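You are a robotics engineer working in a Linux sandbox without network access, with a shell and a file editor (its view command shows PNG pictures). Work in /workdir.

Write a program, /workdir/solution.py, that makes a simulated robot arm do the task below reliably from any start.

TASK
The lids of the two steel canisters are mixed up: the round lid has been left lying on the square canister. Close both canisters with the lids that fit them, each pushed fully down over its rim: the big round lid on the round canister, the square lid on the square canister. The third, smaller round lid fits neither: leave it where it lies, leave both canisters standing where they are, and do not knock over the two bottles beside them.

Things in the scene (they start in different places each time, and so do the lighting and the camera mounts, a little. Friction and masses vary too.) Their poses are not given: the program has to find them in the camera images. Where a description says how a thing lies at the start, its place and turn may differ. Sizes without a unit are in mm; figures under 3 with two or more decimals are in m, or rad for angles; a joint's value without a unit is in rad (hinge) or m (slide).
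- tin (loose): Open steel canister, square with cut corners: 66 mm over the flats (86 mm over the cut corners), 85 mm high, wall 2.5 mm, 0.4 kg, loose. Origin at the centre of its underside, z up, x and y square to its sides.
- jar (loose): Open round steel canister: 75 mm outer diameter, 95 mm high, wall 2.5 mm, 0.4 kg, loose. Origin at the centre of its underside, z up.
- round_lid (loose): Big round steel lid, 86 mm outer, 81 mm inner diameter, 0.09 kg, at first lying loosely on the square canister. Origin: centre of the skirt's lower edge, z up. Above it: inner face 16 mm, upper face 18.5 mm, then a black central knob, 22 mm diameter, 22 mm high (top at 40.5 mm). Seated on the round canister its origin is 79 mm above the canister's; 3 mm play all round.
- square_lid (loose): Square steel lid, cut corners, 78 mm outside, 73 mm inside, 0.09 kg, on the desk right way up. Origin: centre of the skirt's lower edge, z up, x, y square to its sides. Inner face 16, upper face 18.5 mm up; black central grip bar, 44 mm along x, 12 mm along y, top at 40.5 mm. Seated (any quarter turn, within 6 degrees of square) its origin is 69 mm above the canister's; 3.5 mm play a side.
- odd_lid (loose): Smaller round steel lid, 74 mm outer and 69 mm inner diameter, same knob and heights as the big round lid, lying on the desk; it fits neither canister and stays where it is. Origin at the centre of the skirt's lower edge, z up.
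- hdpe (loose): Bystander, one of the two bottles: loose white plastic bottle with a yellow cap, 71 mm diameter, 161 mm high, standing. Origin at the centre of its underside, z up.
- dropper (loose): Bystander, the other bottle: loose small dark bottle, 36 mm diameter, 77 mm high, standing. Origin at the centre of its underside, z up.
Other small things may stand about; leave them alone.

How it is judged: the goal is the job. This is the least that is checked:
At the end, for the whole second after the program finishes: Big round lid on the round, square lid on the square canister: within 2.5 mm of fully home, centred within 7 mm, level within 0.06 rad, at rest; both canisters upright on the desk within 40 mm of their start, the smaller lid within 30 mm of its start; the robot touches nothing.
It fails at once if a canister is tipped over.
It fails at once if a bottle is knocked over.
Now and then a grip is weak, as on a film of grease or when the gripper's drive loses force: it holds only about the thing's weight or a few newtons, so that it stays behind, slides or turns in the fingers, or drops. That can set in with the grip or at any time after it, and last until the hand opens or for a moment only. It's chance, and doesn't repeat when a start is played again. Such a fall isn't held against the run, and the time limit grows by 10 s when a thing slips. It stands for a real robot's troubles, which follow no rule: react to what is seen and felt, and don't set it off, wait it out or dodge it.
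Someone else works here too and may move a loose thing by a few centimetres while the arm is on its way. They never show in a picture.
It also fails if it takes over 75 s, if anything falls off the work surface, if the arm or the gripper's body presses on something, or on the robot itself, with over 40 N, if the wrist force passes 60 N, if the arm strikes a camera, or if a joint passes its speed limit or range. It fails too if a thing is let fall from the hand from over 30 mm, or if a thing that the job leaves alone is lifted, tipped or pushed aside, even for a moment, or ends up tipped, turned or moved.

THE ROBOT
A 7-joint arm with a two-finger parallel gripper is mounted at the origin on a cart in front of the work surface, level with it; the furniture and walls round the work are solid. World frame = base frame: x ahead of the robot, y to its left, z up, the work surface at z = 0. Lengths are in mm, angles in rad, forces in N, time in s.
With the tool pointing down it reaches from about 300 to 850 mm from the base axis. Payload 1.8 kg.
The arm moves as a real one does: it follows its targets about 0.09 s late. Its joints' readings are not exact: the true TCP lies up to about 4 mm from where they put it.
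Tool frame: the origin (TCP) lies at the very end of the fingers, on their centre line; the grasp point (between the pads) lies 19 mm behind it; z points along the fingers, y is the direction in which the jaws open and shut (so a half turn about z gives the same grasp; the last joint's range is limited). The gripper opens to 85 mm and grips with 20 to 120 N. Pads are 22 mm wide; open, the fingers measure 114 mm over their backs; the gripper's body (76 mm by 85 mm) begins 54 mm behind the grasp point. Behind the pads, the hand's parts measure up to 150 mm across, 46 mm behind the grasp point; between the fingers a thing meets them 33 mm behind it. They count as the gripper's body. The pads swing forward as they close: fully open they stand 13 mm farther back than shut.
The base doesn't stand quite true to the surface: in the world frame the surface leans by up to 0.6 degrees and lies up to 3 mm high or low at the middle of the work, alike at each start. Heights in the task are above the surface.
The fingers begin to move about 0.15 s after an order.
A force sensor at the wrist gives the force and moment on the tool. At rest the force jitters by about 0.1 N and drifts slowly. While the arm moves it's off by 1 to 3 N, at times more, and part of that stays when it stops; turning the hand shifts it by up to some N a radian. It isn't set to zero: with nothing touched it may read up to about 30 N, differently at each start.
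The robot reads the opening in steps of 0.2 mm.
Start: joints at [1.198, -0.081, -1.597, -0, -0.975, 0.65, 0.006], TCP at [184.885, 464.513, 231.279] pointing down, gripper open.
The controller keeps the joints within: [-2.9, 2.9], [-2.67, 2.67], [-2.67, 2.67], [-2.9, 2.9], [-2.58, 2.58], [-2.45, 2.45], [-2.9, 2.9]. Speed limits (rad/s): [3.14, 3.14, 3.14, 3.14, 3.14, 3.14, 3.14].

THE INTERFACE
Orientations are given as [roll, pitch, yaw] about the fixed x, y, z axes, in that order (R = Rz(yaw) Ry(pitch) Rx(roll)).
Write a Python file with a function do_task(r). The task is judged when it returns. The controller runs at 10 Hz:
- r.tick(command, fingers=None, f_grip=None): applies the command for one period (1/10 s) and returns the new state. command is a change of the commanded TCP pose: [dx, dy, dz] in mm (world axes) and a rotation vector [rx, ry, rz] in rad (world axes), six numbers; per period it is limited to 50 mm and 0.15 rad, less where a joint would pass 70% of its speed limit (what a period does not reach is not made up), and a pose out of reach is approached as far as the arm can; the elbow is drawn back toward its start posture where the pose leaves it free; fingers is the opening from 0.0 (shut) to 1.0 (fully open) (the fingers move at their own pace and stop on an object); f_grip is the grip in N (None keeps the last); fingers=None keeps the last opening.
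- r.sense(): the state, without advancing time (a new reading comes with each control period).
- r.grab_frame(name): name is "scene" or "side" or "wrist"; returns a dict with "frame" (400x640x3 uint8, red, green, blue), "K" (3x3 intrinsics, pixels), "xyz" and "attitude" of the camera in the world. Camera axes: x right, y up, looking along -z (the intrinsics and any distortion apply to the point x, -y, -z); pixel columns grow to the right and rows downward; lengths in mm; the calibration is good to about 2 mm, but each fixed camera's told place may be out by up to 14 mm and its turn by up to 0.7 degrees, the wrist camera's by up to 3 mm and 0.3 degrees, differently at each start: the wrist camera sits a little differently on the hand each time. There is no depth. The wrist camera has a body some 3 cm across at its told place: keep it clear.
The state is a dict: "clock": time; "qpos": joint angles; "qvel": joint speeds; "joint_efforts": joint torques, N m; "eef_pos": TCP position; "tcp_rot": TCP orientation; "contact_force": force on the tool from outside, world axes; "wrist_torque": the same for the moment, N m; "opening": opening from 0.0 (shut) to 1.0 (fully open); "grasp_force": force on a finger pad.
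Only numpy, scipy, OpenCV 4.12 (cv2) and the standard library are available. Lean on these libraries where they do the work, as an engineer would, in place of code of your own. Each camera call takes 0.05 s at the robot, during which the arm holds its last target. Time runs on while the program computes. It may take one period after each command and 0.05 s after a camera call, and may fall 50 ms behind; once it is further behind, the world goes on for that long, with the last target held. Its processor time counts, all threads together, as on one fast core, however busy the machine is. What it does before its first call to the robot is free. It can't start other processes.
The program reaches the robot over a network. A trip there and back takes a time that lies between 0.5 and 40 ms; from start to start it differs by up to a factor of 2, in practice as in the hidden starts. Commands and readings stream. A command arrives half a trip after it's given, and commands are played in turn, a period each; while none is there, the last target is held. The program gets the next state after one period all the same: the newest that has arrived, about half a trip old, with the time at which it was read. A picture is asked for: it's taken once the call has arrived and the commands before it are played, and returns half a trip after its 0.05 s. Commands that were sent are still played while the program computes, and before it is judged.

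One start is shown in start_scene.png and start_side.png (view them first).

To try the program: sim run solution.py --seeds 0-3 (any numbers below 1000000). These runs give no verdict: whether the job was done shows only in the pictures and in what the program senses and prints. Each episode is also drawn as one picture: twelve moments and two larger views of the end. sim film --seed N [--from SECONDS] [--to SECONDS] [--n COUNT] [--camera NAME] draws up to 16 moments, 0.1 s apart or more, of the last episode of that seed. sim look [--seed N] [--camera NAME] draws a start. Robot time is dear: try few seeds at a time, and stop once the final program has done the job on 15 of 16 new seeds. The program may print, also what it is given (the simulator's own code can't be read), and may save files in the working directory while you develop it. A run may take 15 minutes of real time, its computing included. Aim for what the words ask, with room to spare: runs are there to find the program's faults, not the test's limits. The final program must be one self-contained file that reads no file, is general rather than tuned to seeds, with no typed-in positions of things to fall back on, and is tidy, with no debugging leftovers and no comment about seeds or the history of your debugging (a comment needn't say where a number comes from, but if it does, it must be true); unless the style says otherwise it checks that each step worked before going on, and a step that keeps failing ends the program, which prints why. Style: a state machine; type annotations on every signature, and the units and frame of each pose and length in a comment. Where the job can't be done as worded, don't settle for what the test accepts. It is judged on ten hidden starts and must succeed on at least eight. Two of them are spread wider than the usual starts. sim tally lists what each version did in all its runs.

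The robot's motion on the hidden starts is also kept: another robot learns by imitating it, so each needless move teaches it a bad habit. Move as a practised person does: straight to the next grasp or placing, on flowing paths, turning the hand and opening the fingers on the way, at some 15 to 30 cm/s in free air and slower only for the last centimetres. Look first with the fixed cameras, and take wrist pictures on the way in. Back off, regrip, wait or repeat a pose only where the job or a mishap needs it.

```bash
cd /workdir; ls -la; sim --help; nproc; python3 -V
```

View /workdir/start_scene.png

View /workdir/start_side.png

```text
total 760
drwxr-xr-x  3 agent agent   4096 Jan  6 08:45 .
drwxr-xr-x 23 root  root    4096 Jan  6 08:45 ..
drwxr-xr-x  2 agent agent   4096 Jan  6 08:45 pics
-rw-r--r--  1 agent agent 426891 Jan  1  1970 start_scene.png
-rw-r--r--  1 agent agent 335179 Jan  1  1970 start_side.png
usage: sim [-h] {run,look,film,tally} ...

positional arguments:
  {run,look,film,tally}

options:
  -h, --help            show this help message and exit
4
Python 3.13.15
```

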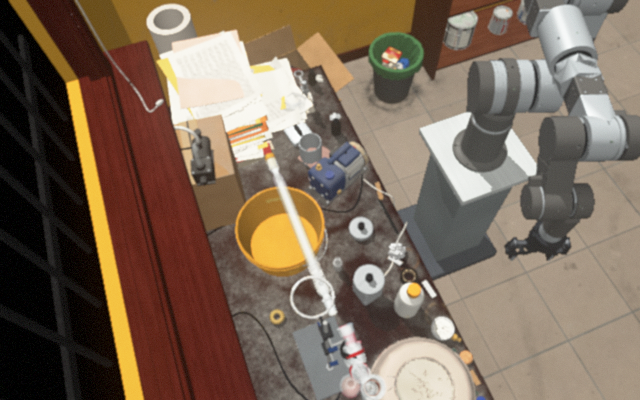

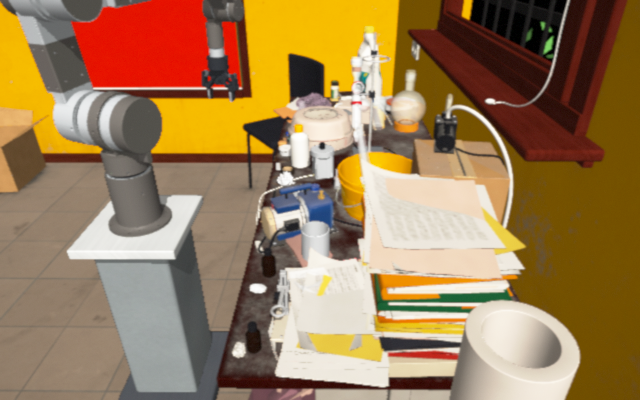

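```bash
cd /workdir; for c in run look film tally; do sim $c --help; done; ls pics; sim tally; python3 -c "import scipy,numpy,cv2;print(scipy.__version__,numpy.__version__,cv2.__version__)"; pip list 2>/dev/null
```

```bash
cd /workdir; time sim look --seed 1; sim look --seed 1 --camera wrist; ls pics
```

```text
usage: sim run [-h] [--seeds SEEDS] [--film] program

positional arguments:
  program

options:
  -h, --help     show this help message and exit
  --seeds SEEDS
  --film
usage: sim look [-h] [--seed SEED] [--camera CAMERA]

options:
  -h, --help       show this help message and exit
  --seed SEED
  --camera CAMERA
usage: sim film [-h] [--seed SEED] [--from START] [--to STOP] [--n N]
                [--camera CAMERA]

options:
  -h, --help       show this help message and exit
  --seed SEED
  --from START
  --to STOP
  --n N
  --camera CAMERA
usage: sim tally [-h] [program]

positional arguments:
  program

options:
  -h, --help  show this help message and exit
no runs yet
1.16.1 2.3.5 4.12.0
```

```text
picture: /workdir/pics/look_1.png
picture: /workdir/pics/look_2.png
look_1.png
look_2.png

real	0m23.296s
user	0m0.055s
sys	0m0.039s
```

View /workdir/pics/look_1.png

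View /workdir/pics/look_2.png

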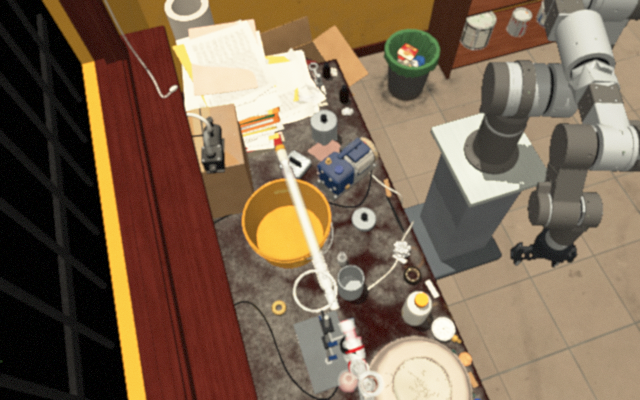

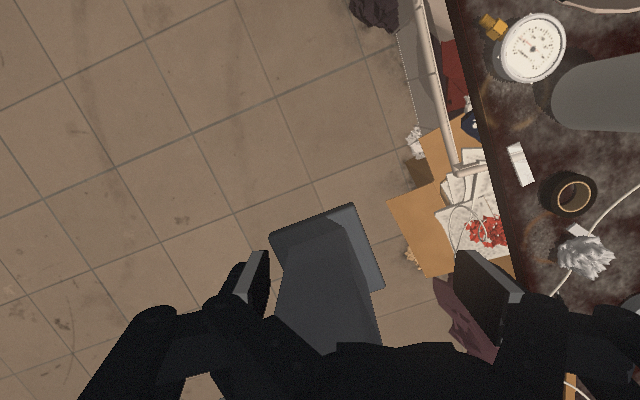

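```bash
cd /workdir; mkdir -p data; cat > probe.py <<'E'
import numpy as np, pickle, time, os
def do_task(r):
    s=r.sense(); d={'s':s}
    for n in ('scene','side','wrist'):
        d[n]=r.grab_frame(n)
        print(n,{k:(np.round(v,3).tolist() if k!='frame' else None) for k,v in d[n].items()})
    print(s)
    pickle.dump(d,open('/workdir/data/p_%d.pkl'%(time.time_ns()//1000000),'wb'))
E
time sim run probe.py --seeds 0-3; ls data pics
```

```text
seed 0: ran (1.54 s)
  peaks (forces smoothed over 0.04 s; joint_speed as a share of its limit): {'wrist_N': 0.88, 'joint_speed': 0.01}
  printed:
    scene {'frame': None, 'K': [[514.605, 0.0, 333.593], [0.0, 514.605, 193.407], [0.0, 0.0, 1.0]], 'xyz': [783.163, 717.055, 1473.981], 'attitude': [0.501, 0.012, 2.763]}
    side {'frame': None, 'K': [[439.155, 0.0, 322.833], [0.0, 439.155, 193.497], [0.0, 0.0, 1.0]], 'xyz': [557.544, -1141.604, 716.678], 'attitude': [1.061, 0.017, 0.009]}
    wrist {'frame': None, 'K': [[308.305, 0.0, 317.352], [0.0, 308.305, 198.358], [0.0, 0.0, 1.0]], 'xyz': [188.584, 533.338, 363.149], 'attitude': [-0.293, 0.001, -0.382]}
    {'clock': 0.0, 'qpos': array([ 1.19808793e+00, -7.57775470e-02, -1.60903378e+00,  1.24510419e-03,
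           -9.77312354e-01,  6.50396099e-01,  6.20379855e-03]), 'qvel': array([-0.00188224,  0.01948749, -0.03277539,  0.00469807, -0.01183164,
            0.00899542,  0.00024073]), 'joint_efforts': array([ 2.50168664e-01, -3.36857372e+01,  3.69722235e+01, -1.65204419e+00,
            2.14857395e+00,  3.61926664e-02,  4.57348809e-02]), 'eef_pos': array([182.14113214, 458.83902404, 222.18045522]), 'tcp_rot': array([-3.14046841,  0.01937934,  1.19195381]), 'contact_force': array([  4.96583096,   9.3307404 , -15.6153648 ]), 'wrist_torque': array([ 0.23314981, -0.29632485, -0.10460978]), 'grasp_force': 0.0, 'opening': 0.9988992974238876}
seed 1: ran (1.55 s)
  peaks (forces smoothed over 0.04 s; joint_speed as a share of its limit): {'wrist_N': 0.88, 'joint_speed': 0.01}
  printed:
    scene {'frame': None, 'K': [[514.605, 0.0, 333.593], [0.0, 514.605, 193.407], [0.0, 0.0, 1.0]], 'xyz': [802.837, 737.755, 1469.062], 'attitude': [0.488, 0.01, 2.818]}
    side {'frame': None, 'K': [[439.155, 0.0, 322.833], [0.0, 439.155, 193.497], [0.0, 0.0, 1.0]], 'xyz': [575.147, -1137.338, 740.971], 'attitude': [1.025, 0.005, 0.025]}
    wrist {'frame': None, 'K': [[308.305, 0.0, 317.352], [0.0, 308.305, 198.358], [0.0, 0.0, 1.0]], 'xyz': [188.551, 533.278, 362.976], 'attitude': [-0.294, 0.001, -0.382]}
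    {'clock': 0.0, 'qpos': array([ 1.19809026e+00, -7.57754108e-02, -1.60903703e+00,  1.24278391e-03,
           -9.77311695e-01,  6.50402265e-01,  6.19919111e-03]), 'qvel': array([-0.00173934,  0.01985041, -0.030911  ,  0.00554345, -0.01170898,
            0.00825366,  0.00052069]), 'joint_efforts': array([  0.25684161, -33.63608413,  36.99609351,  -1.59293778,
             2.19280427,   0.05526292,   0.04495745]), 'eef_pos': array([182.13980194, 458.8359916 , 222.17784386]), 'tcp_rot': array([-3.14047071,  0.01939021,  1.19196062]), 'contact_force': array([ 1.33049309, -9.0475515 , -4.03074177]), 'wrist_torque': array([-0.09857991,  0.0273903 , -0.10903358]), 'grasp_force': 0.0, 'opening': 0.9988992974238876}
seed 2: ran (1.57 s)
  peaks (forces smoothed over 0.04 s; joint_speed as a share of its limit): {'wrist_N': 0.88, 'joint_speed': 0.01}
  printed:
    scene {'frame': None, 'K': [[514.605, 0.0, 333.593], [0.0, 514.605, 193.407], [0.0, 0.0, 1.0]], 'xyz': [775.93, 723.203, 1474.554], 'attitude': [0.489, 0.004, 2.816]}
    side {'frame': None, 'K': [[439.155, 0.0, 322.833], [0.0, 439.155, 193.497], [0.0, 0.0, 1.0]], 'xyz': [582.468, -1137.478, 737.535], 'attitude': [1.066, 0.001, 0.015]}
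    wrist {'frame': None, 'K': [[308.305, 0.0, 317.352], [0.0, 308.305, 198.358], [0.0, 0.0, 1.0]], 'xyz': [188.49, 533.143, 362.591], 'attitude': [-0.294, 0.001, -0.382]}
    {'clock': 0.0, 'qpos': array([ 1.19809340e+00, -7.57753310e-02, -1.60903553e+00,  1.24488682e-03,
           -9.77314232e-01,  6.50404135e-01,  6.20074460e-03]), 'qvel': array([-0.00029587,  0.0202403 , -0.03138046,  0.00398565, -0.01182961,
            0.00775505,  0.00021862]), 'joint_efforts': array([ 2.49272904e-01, -3.36816600e+01,  3.69218831e+01, -1.65258579e+00,
            2.16217694e+00,  3.95625488e-02, -7.97275262e-03]), 'eef_pos': array([182.13710446, 458.83587472, 222.17837554]), 'tcp_rot': array([-3.14046865,  0.01939321,  1.19196233]), 'contact_force': array([ -0.37319189,  -3.3224754 , -13.44121098]), 'wrist_torque': array([ 0.12183907,  0.18451921, -0.05019661]), 'grasp_force': 0.0, 'opening': 0.9988992974238876}
seed 3: ran (1.52 s)
  peaks (forces smoothed over 0.04 s; joint_speed as a share of its limit): {'wrist_N': 0.88, 'joint_speed': 0.01}
  printed:
    scene {'frame': None, 'K': [[514.605, 0.0, 333.593], [0.0, 514.605, 193.407], [0.0, 0.0, 1.0]], 'xyz': [788.045, 736.707, 1479.439], 'attitude': [0.498, 0.003, 2.815]}
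    side {'frame': None, 'K': [[439.155, 0.0, 322.833], [0.0, 439.155, 193.497], [0.0, 0.0, 1.0]], 'xyz': [556.823, -1136.371, 735.409], 'attitude': [1.038, -0.035, 0.016]}
    wrist {'frame': None, 'K': [[308.305, 0.0, 317.352], [0.0, 308.305, 198.358], [0.0, 0.0, 1.0]], 'xyz': [188.633, 533.422, 363.381], 'attitude': [-0.293, 0.001, -0.382]}
    {'clock': 0.0, 'qpos': array([ 1.19809114e+00, -7.57757504e-02, -1.60903786e+00,  1.24462191e-03,
           -9.77308558e-01,  6.50401036e-01,  6.20147963e-03]), 'qvel': array([-8.05958255e-04,  2.04331626e-02, -3.21589301e-02,  4.21317770e-03,
           -1.23030454e-02,  6.91732133e-03,  9.11875730e-05]), 'joint_efforts': array([  0.2996837 , -33.66045643,  36.9478064 ,  -1.69793158,
             2.16088605,   0.06838243,   0.05532025]), 'eef_pos': array([182.13918122, 458.83780207, 222.17776443]), 'tcp_rot': array([-3.14046889,  0.01938635,  1.19195931]), 'contact_force': array([4.4504602 , 0.09158596, 0.62945705]), 'wrist_torque': array([ 0.00324457, -0.06343201, -0.03331979]), 'grasp_force': 0.0, 'opening': 0.9988992974238876}
4 run
data:
p_1799225380260.pkl
p_1799225380607.pkl
p_1799225381776.pkl
p_1799225382978.pkl

pics:
look_1.png
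look_2.png

real	0m28.137s
user	0m0.033s
sys	0m0.012s
```

```bash
cd /workdir; sed -i '/print/d' probe.py; sim run probe.py --seeds 4-15 >/dev/null; cat > common.py <<'E'
import numpy as np, pickle, glob, cv2
from scipy.spatial.transform import Rotation as Rot
def camR(f): return Rot.from_euler('xyz',f['attitude']).as_matrix()@np.diag([1,-1,-1])
def proj(f,P):
    q=(np.asarray(P,float)-f['xyz'])@camR(f); K=np.array(f['K'])
    return q[...,:2]/q[...,2:]*K[0,0]+K[:2,2]
def back(f,uv,z):
    K=np.array(f['K']); d=camR(f)@np.array([(uv[0]-K[0,2])/K[0,0],(uv[1]-K[1,2])/K[0,0],1]); return f['xyz']+d*(z-f['xyz'][2])/d[2]
def ortho(f,z,x0=250,x1=800,y0=-500,y1=550,s=1.5):
    X,Y=np.meshgrid(np.arange(x1,x0,-s),np.arange(y1,y0,-s),indexing='ij')
    uv=proj(f,np.stack([X,Y,X*0+z],-1)).astype(np.float32)
    return cv2.remap(f['frame'],uv[...,0],uv[...,1],cv2.INTER_CUBIC)
def load(): return [pickle.load(open(p,'rb')) for p in sorted(glob.glob('data/p_*.pkl'))]
def save(n,im): cv2.imwrite(n,im[...,::-1])
E
python3 -c "
from common import *
D=load()
for k in range(2):
  ims=[ortho(d['scene'],20,s=1.4) for d in D[8*k:8*k+8]]
  save('pics/o%d.png'%k,np.vstack([np.hstack(ims[i:i+2]) for i in range(0,8,2)]))
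"
```

View /workdir/pics/o0.png

View /workdir/pics/o1.png

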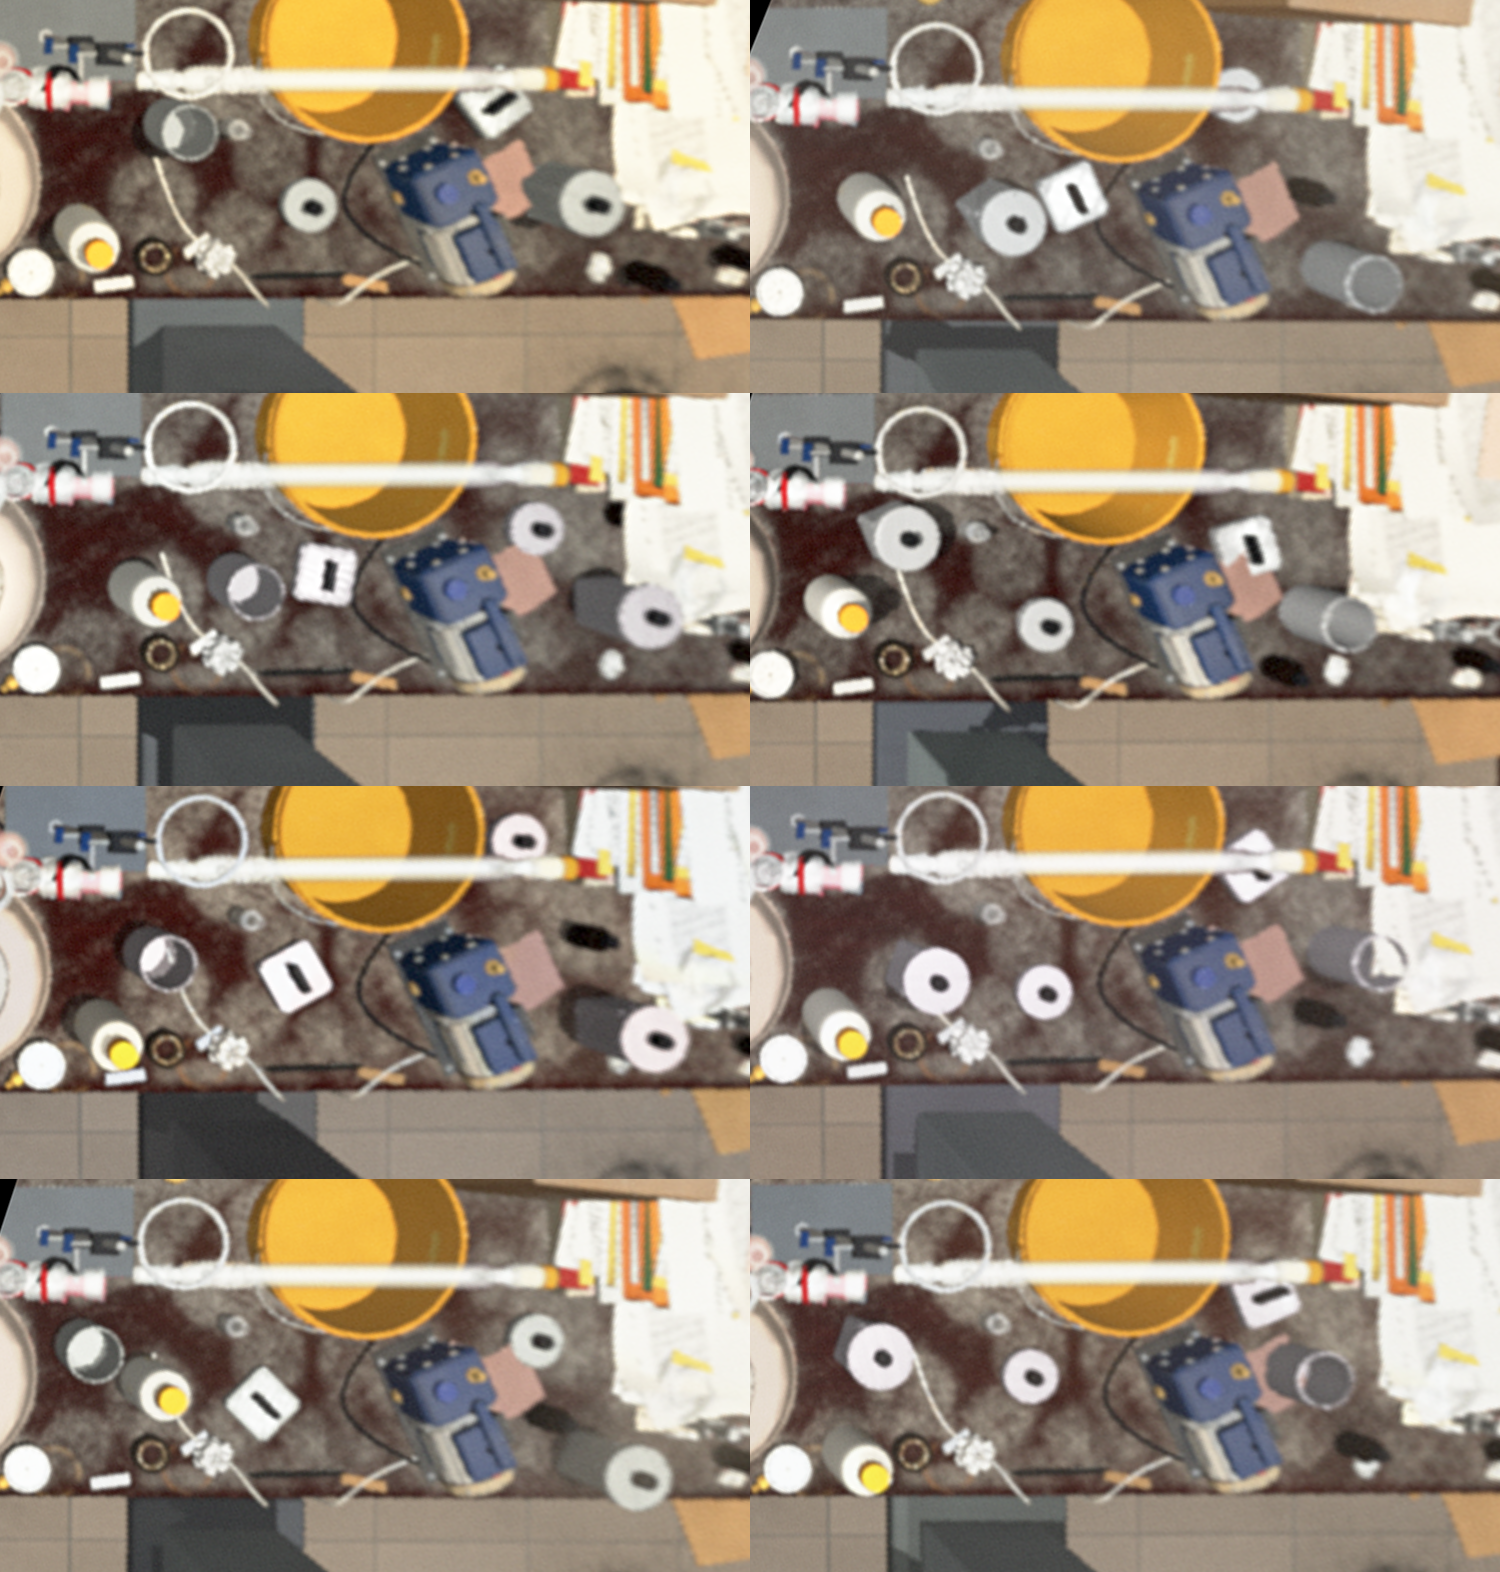

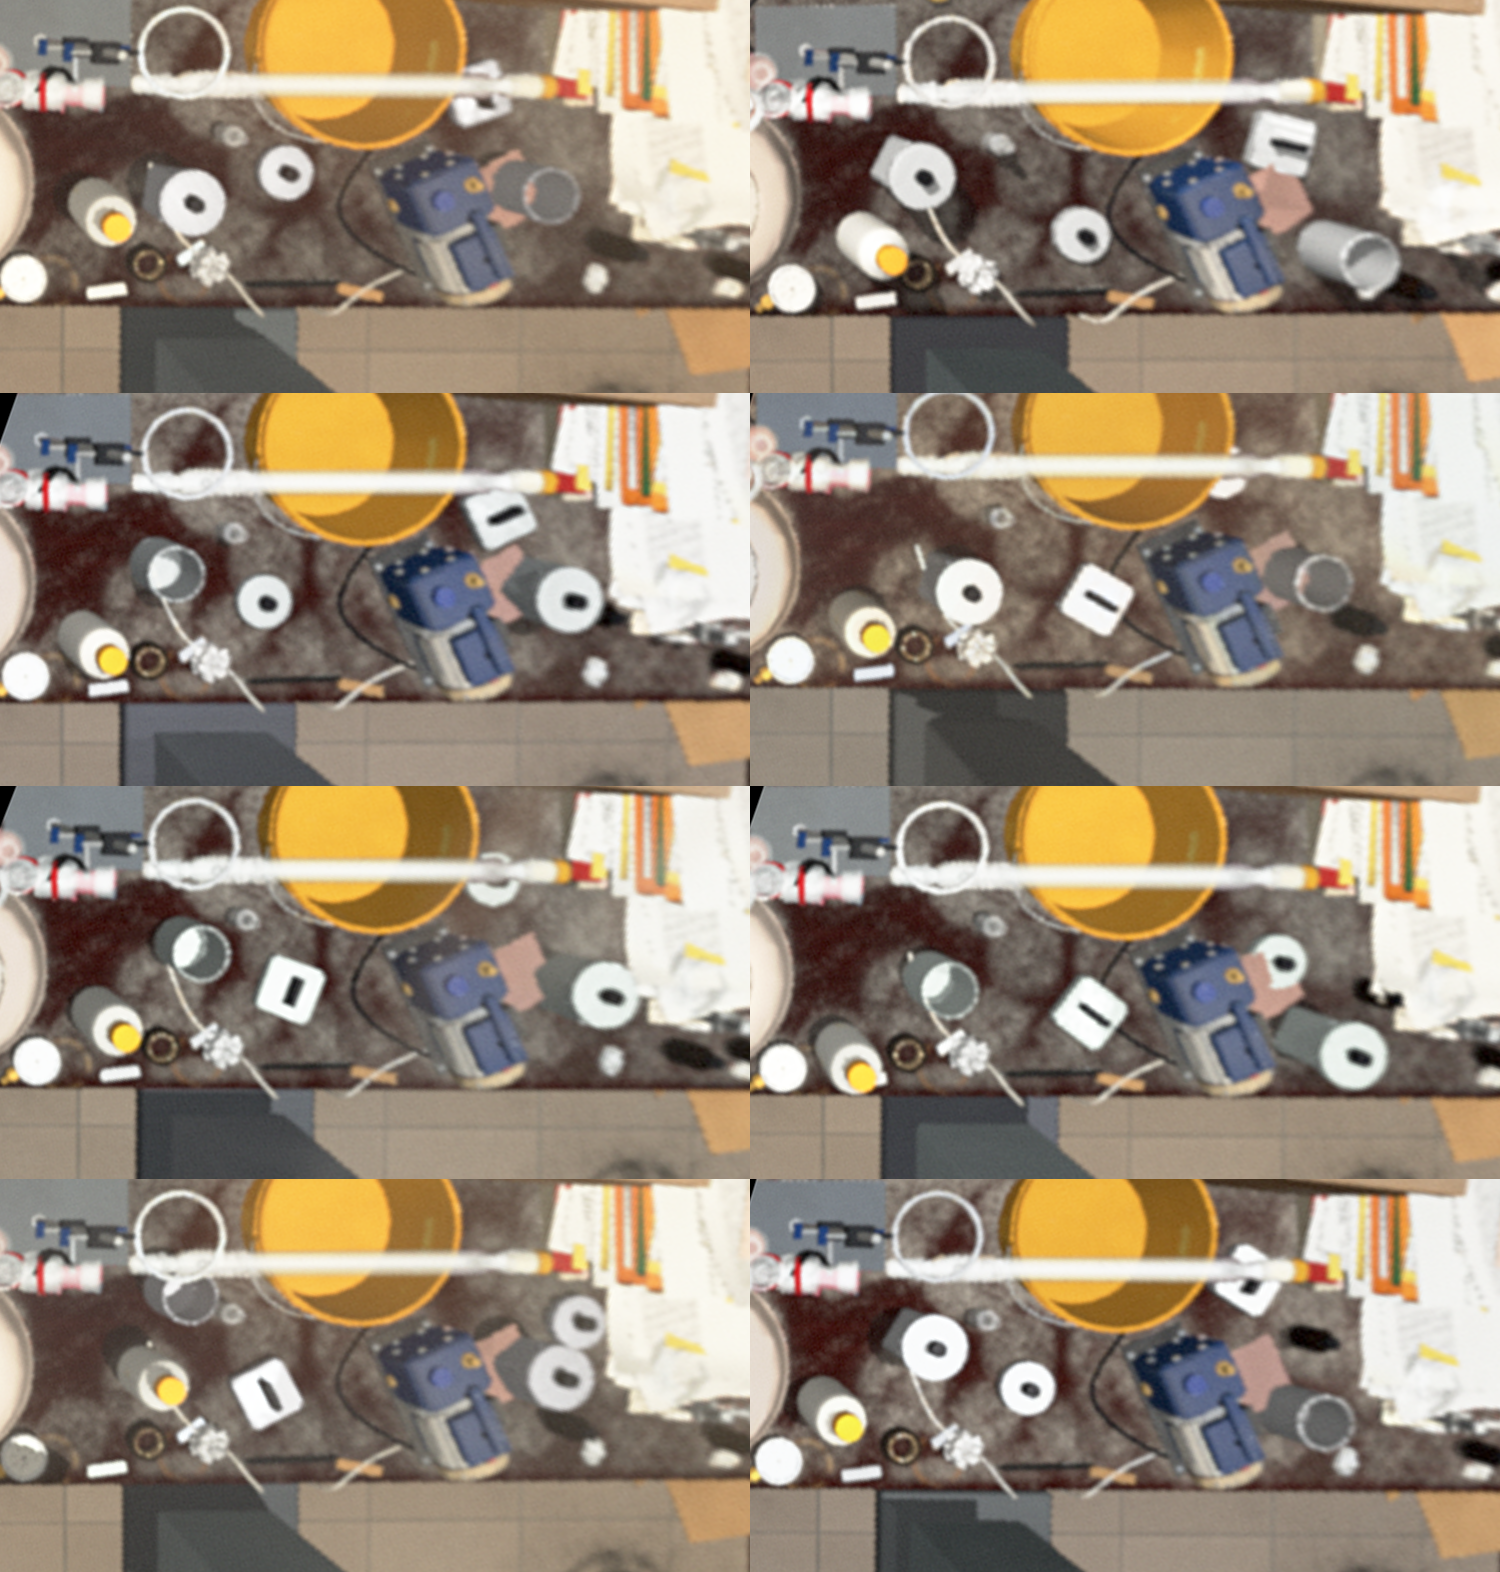

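```bash
cd /workdir; python3 -c "
from common import *
D=load()
ims=[cv2.resize(d['side']['frame'][0:330,220:500],None,fx=2,fy=2,interpolation=cv2.INTER_CUBIC) for d in D[:6]]
save('pics/s.png',np.vstack([np.hstack(ims[i:i+3]) for i in range(0,6,3)]))
save('pics/s2.png',cv2.resize(D[0]['scene']['frame'][60:400,160:500],None,fx=4,fy=4,interpolation=cv2.INTER_CUBIC))
"
```

View /workdir/pics/s.png

View /workdir/pics/s2.png

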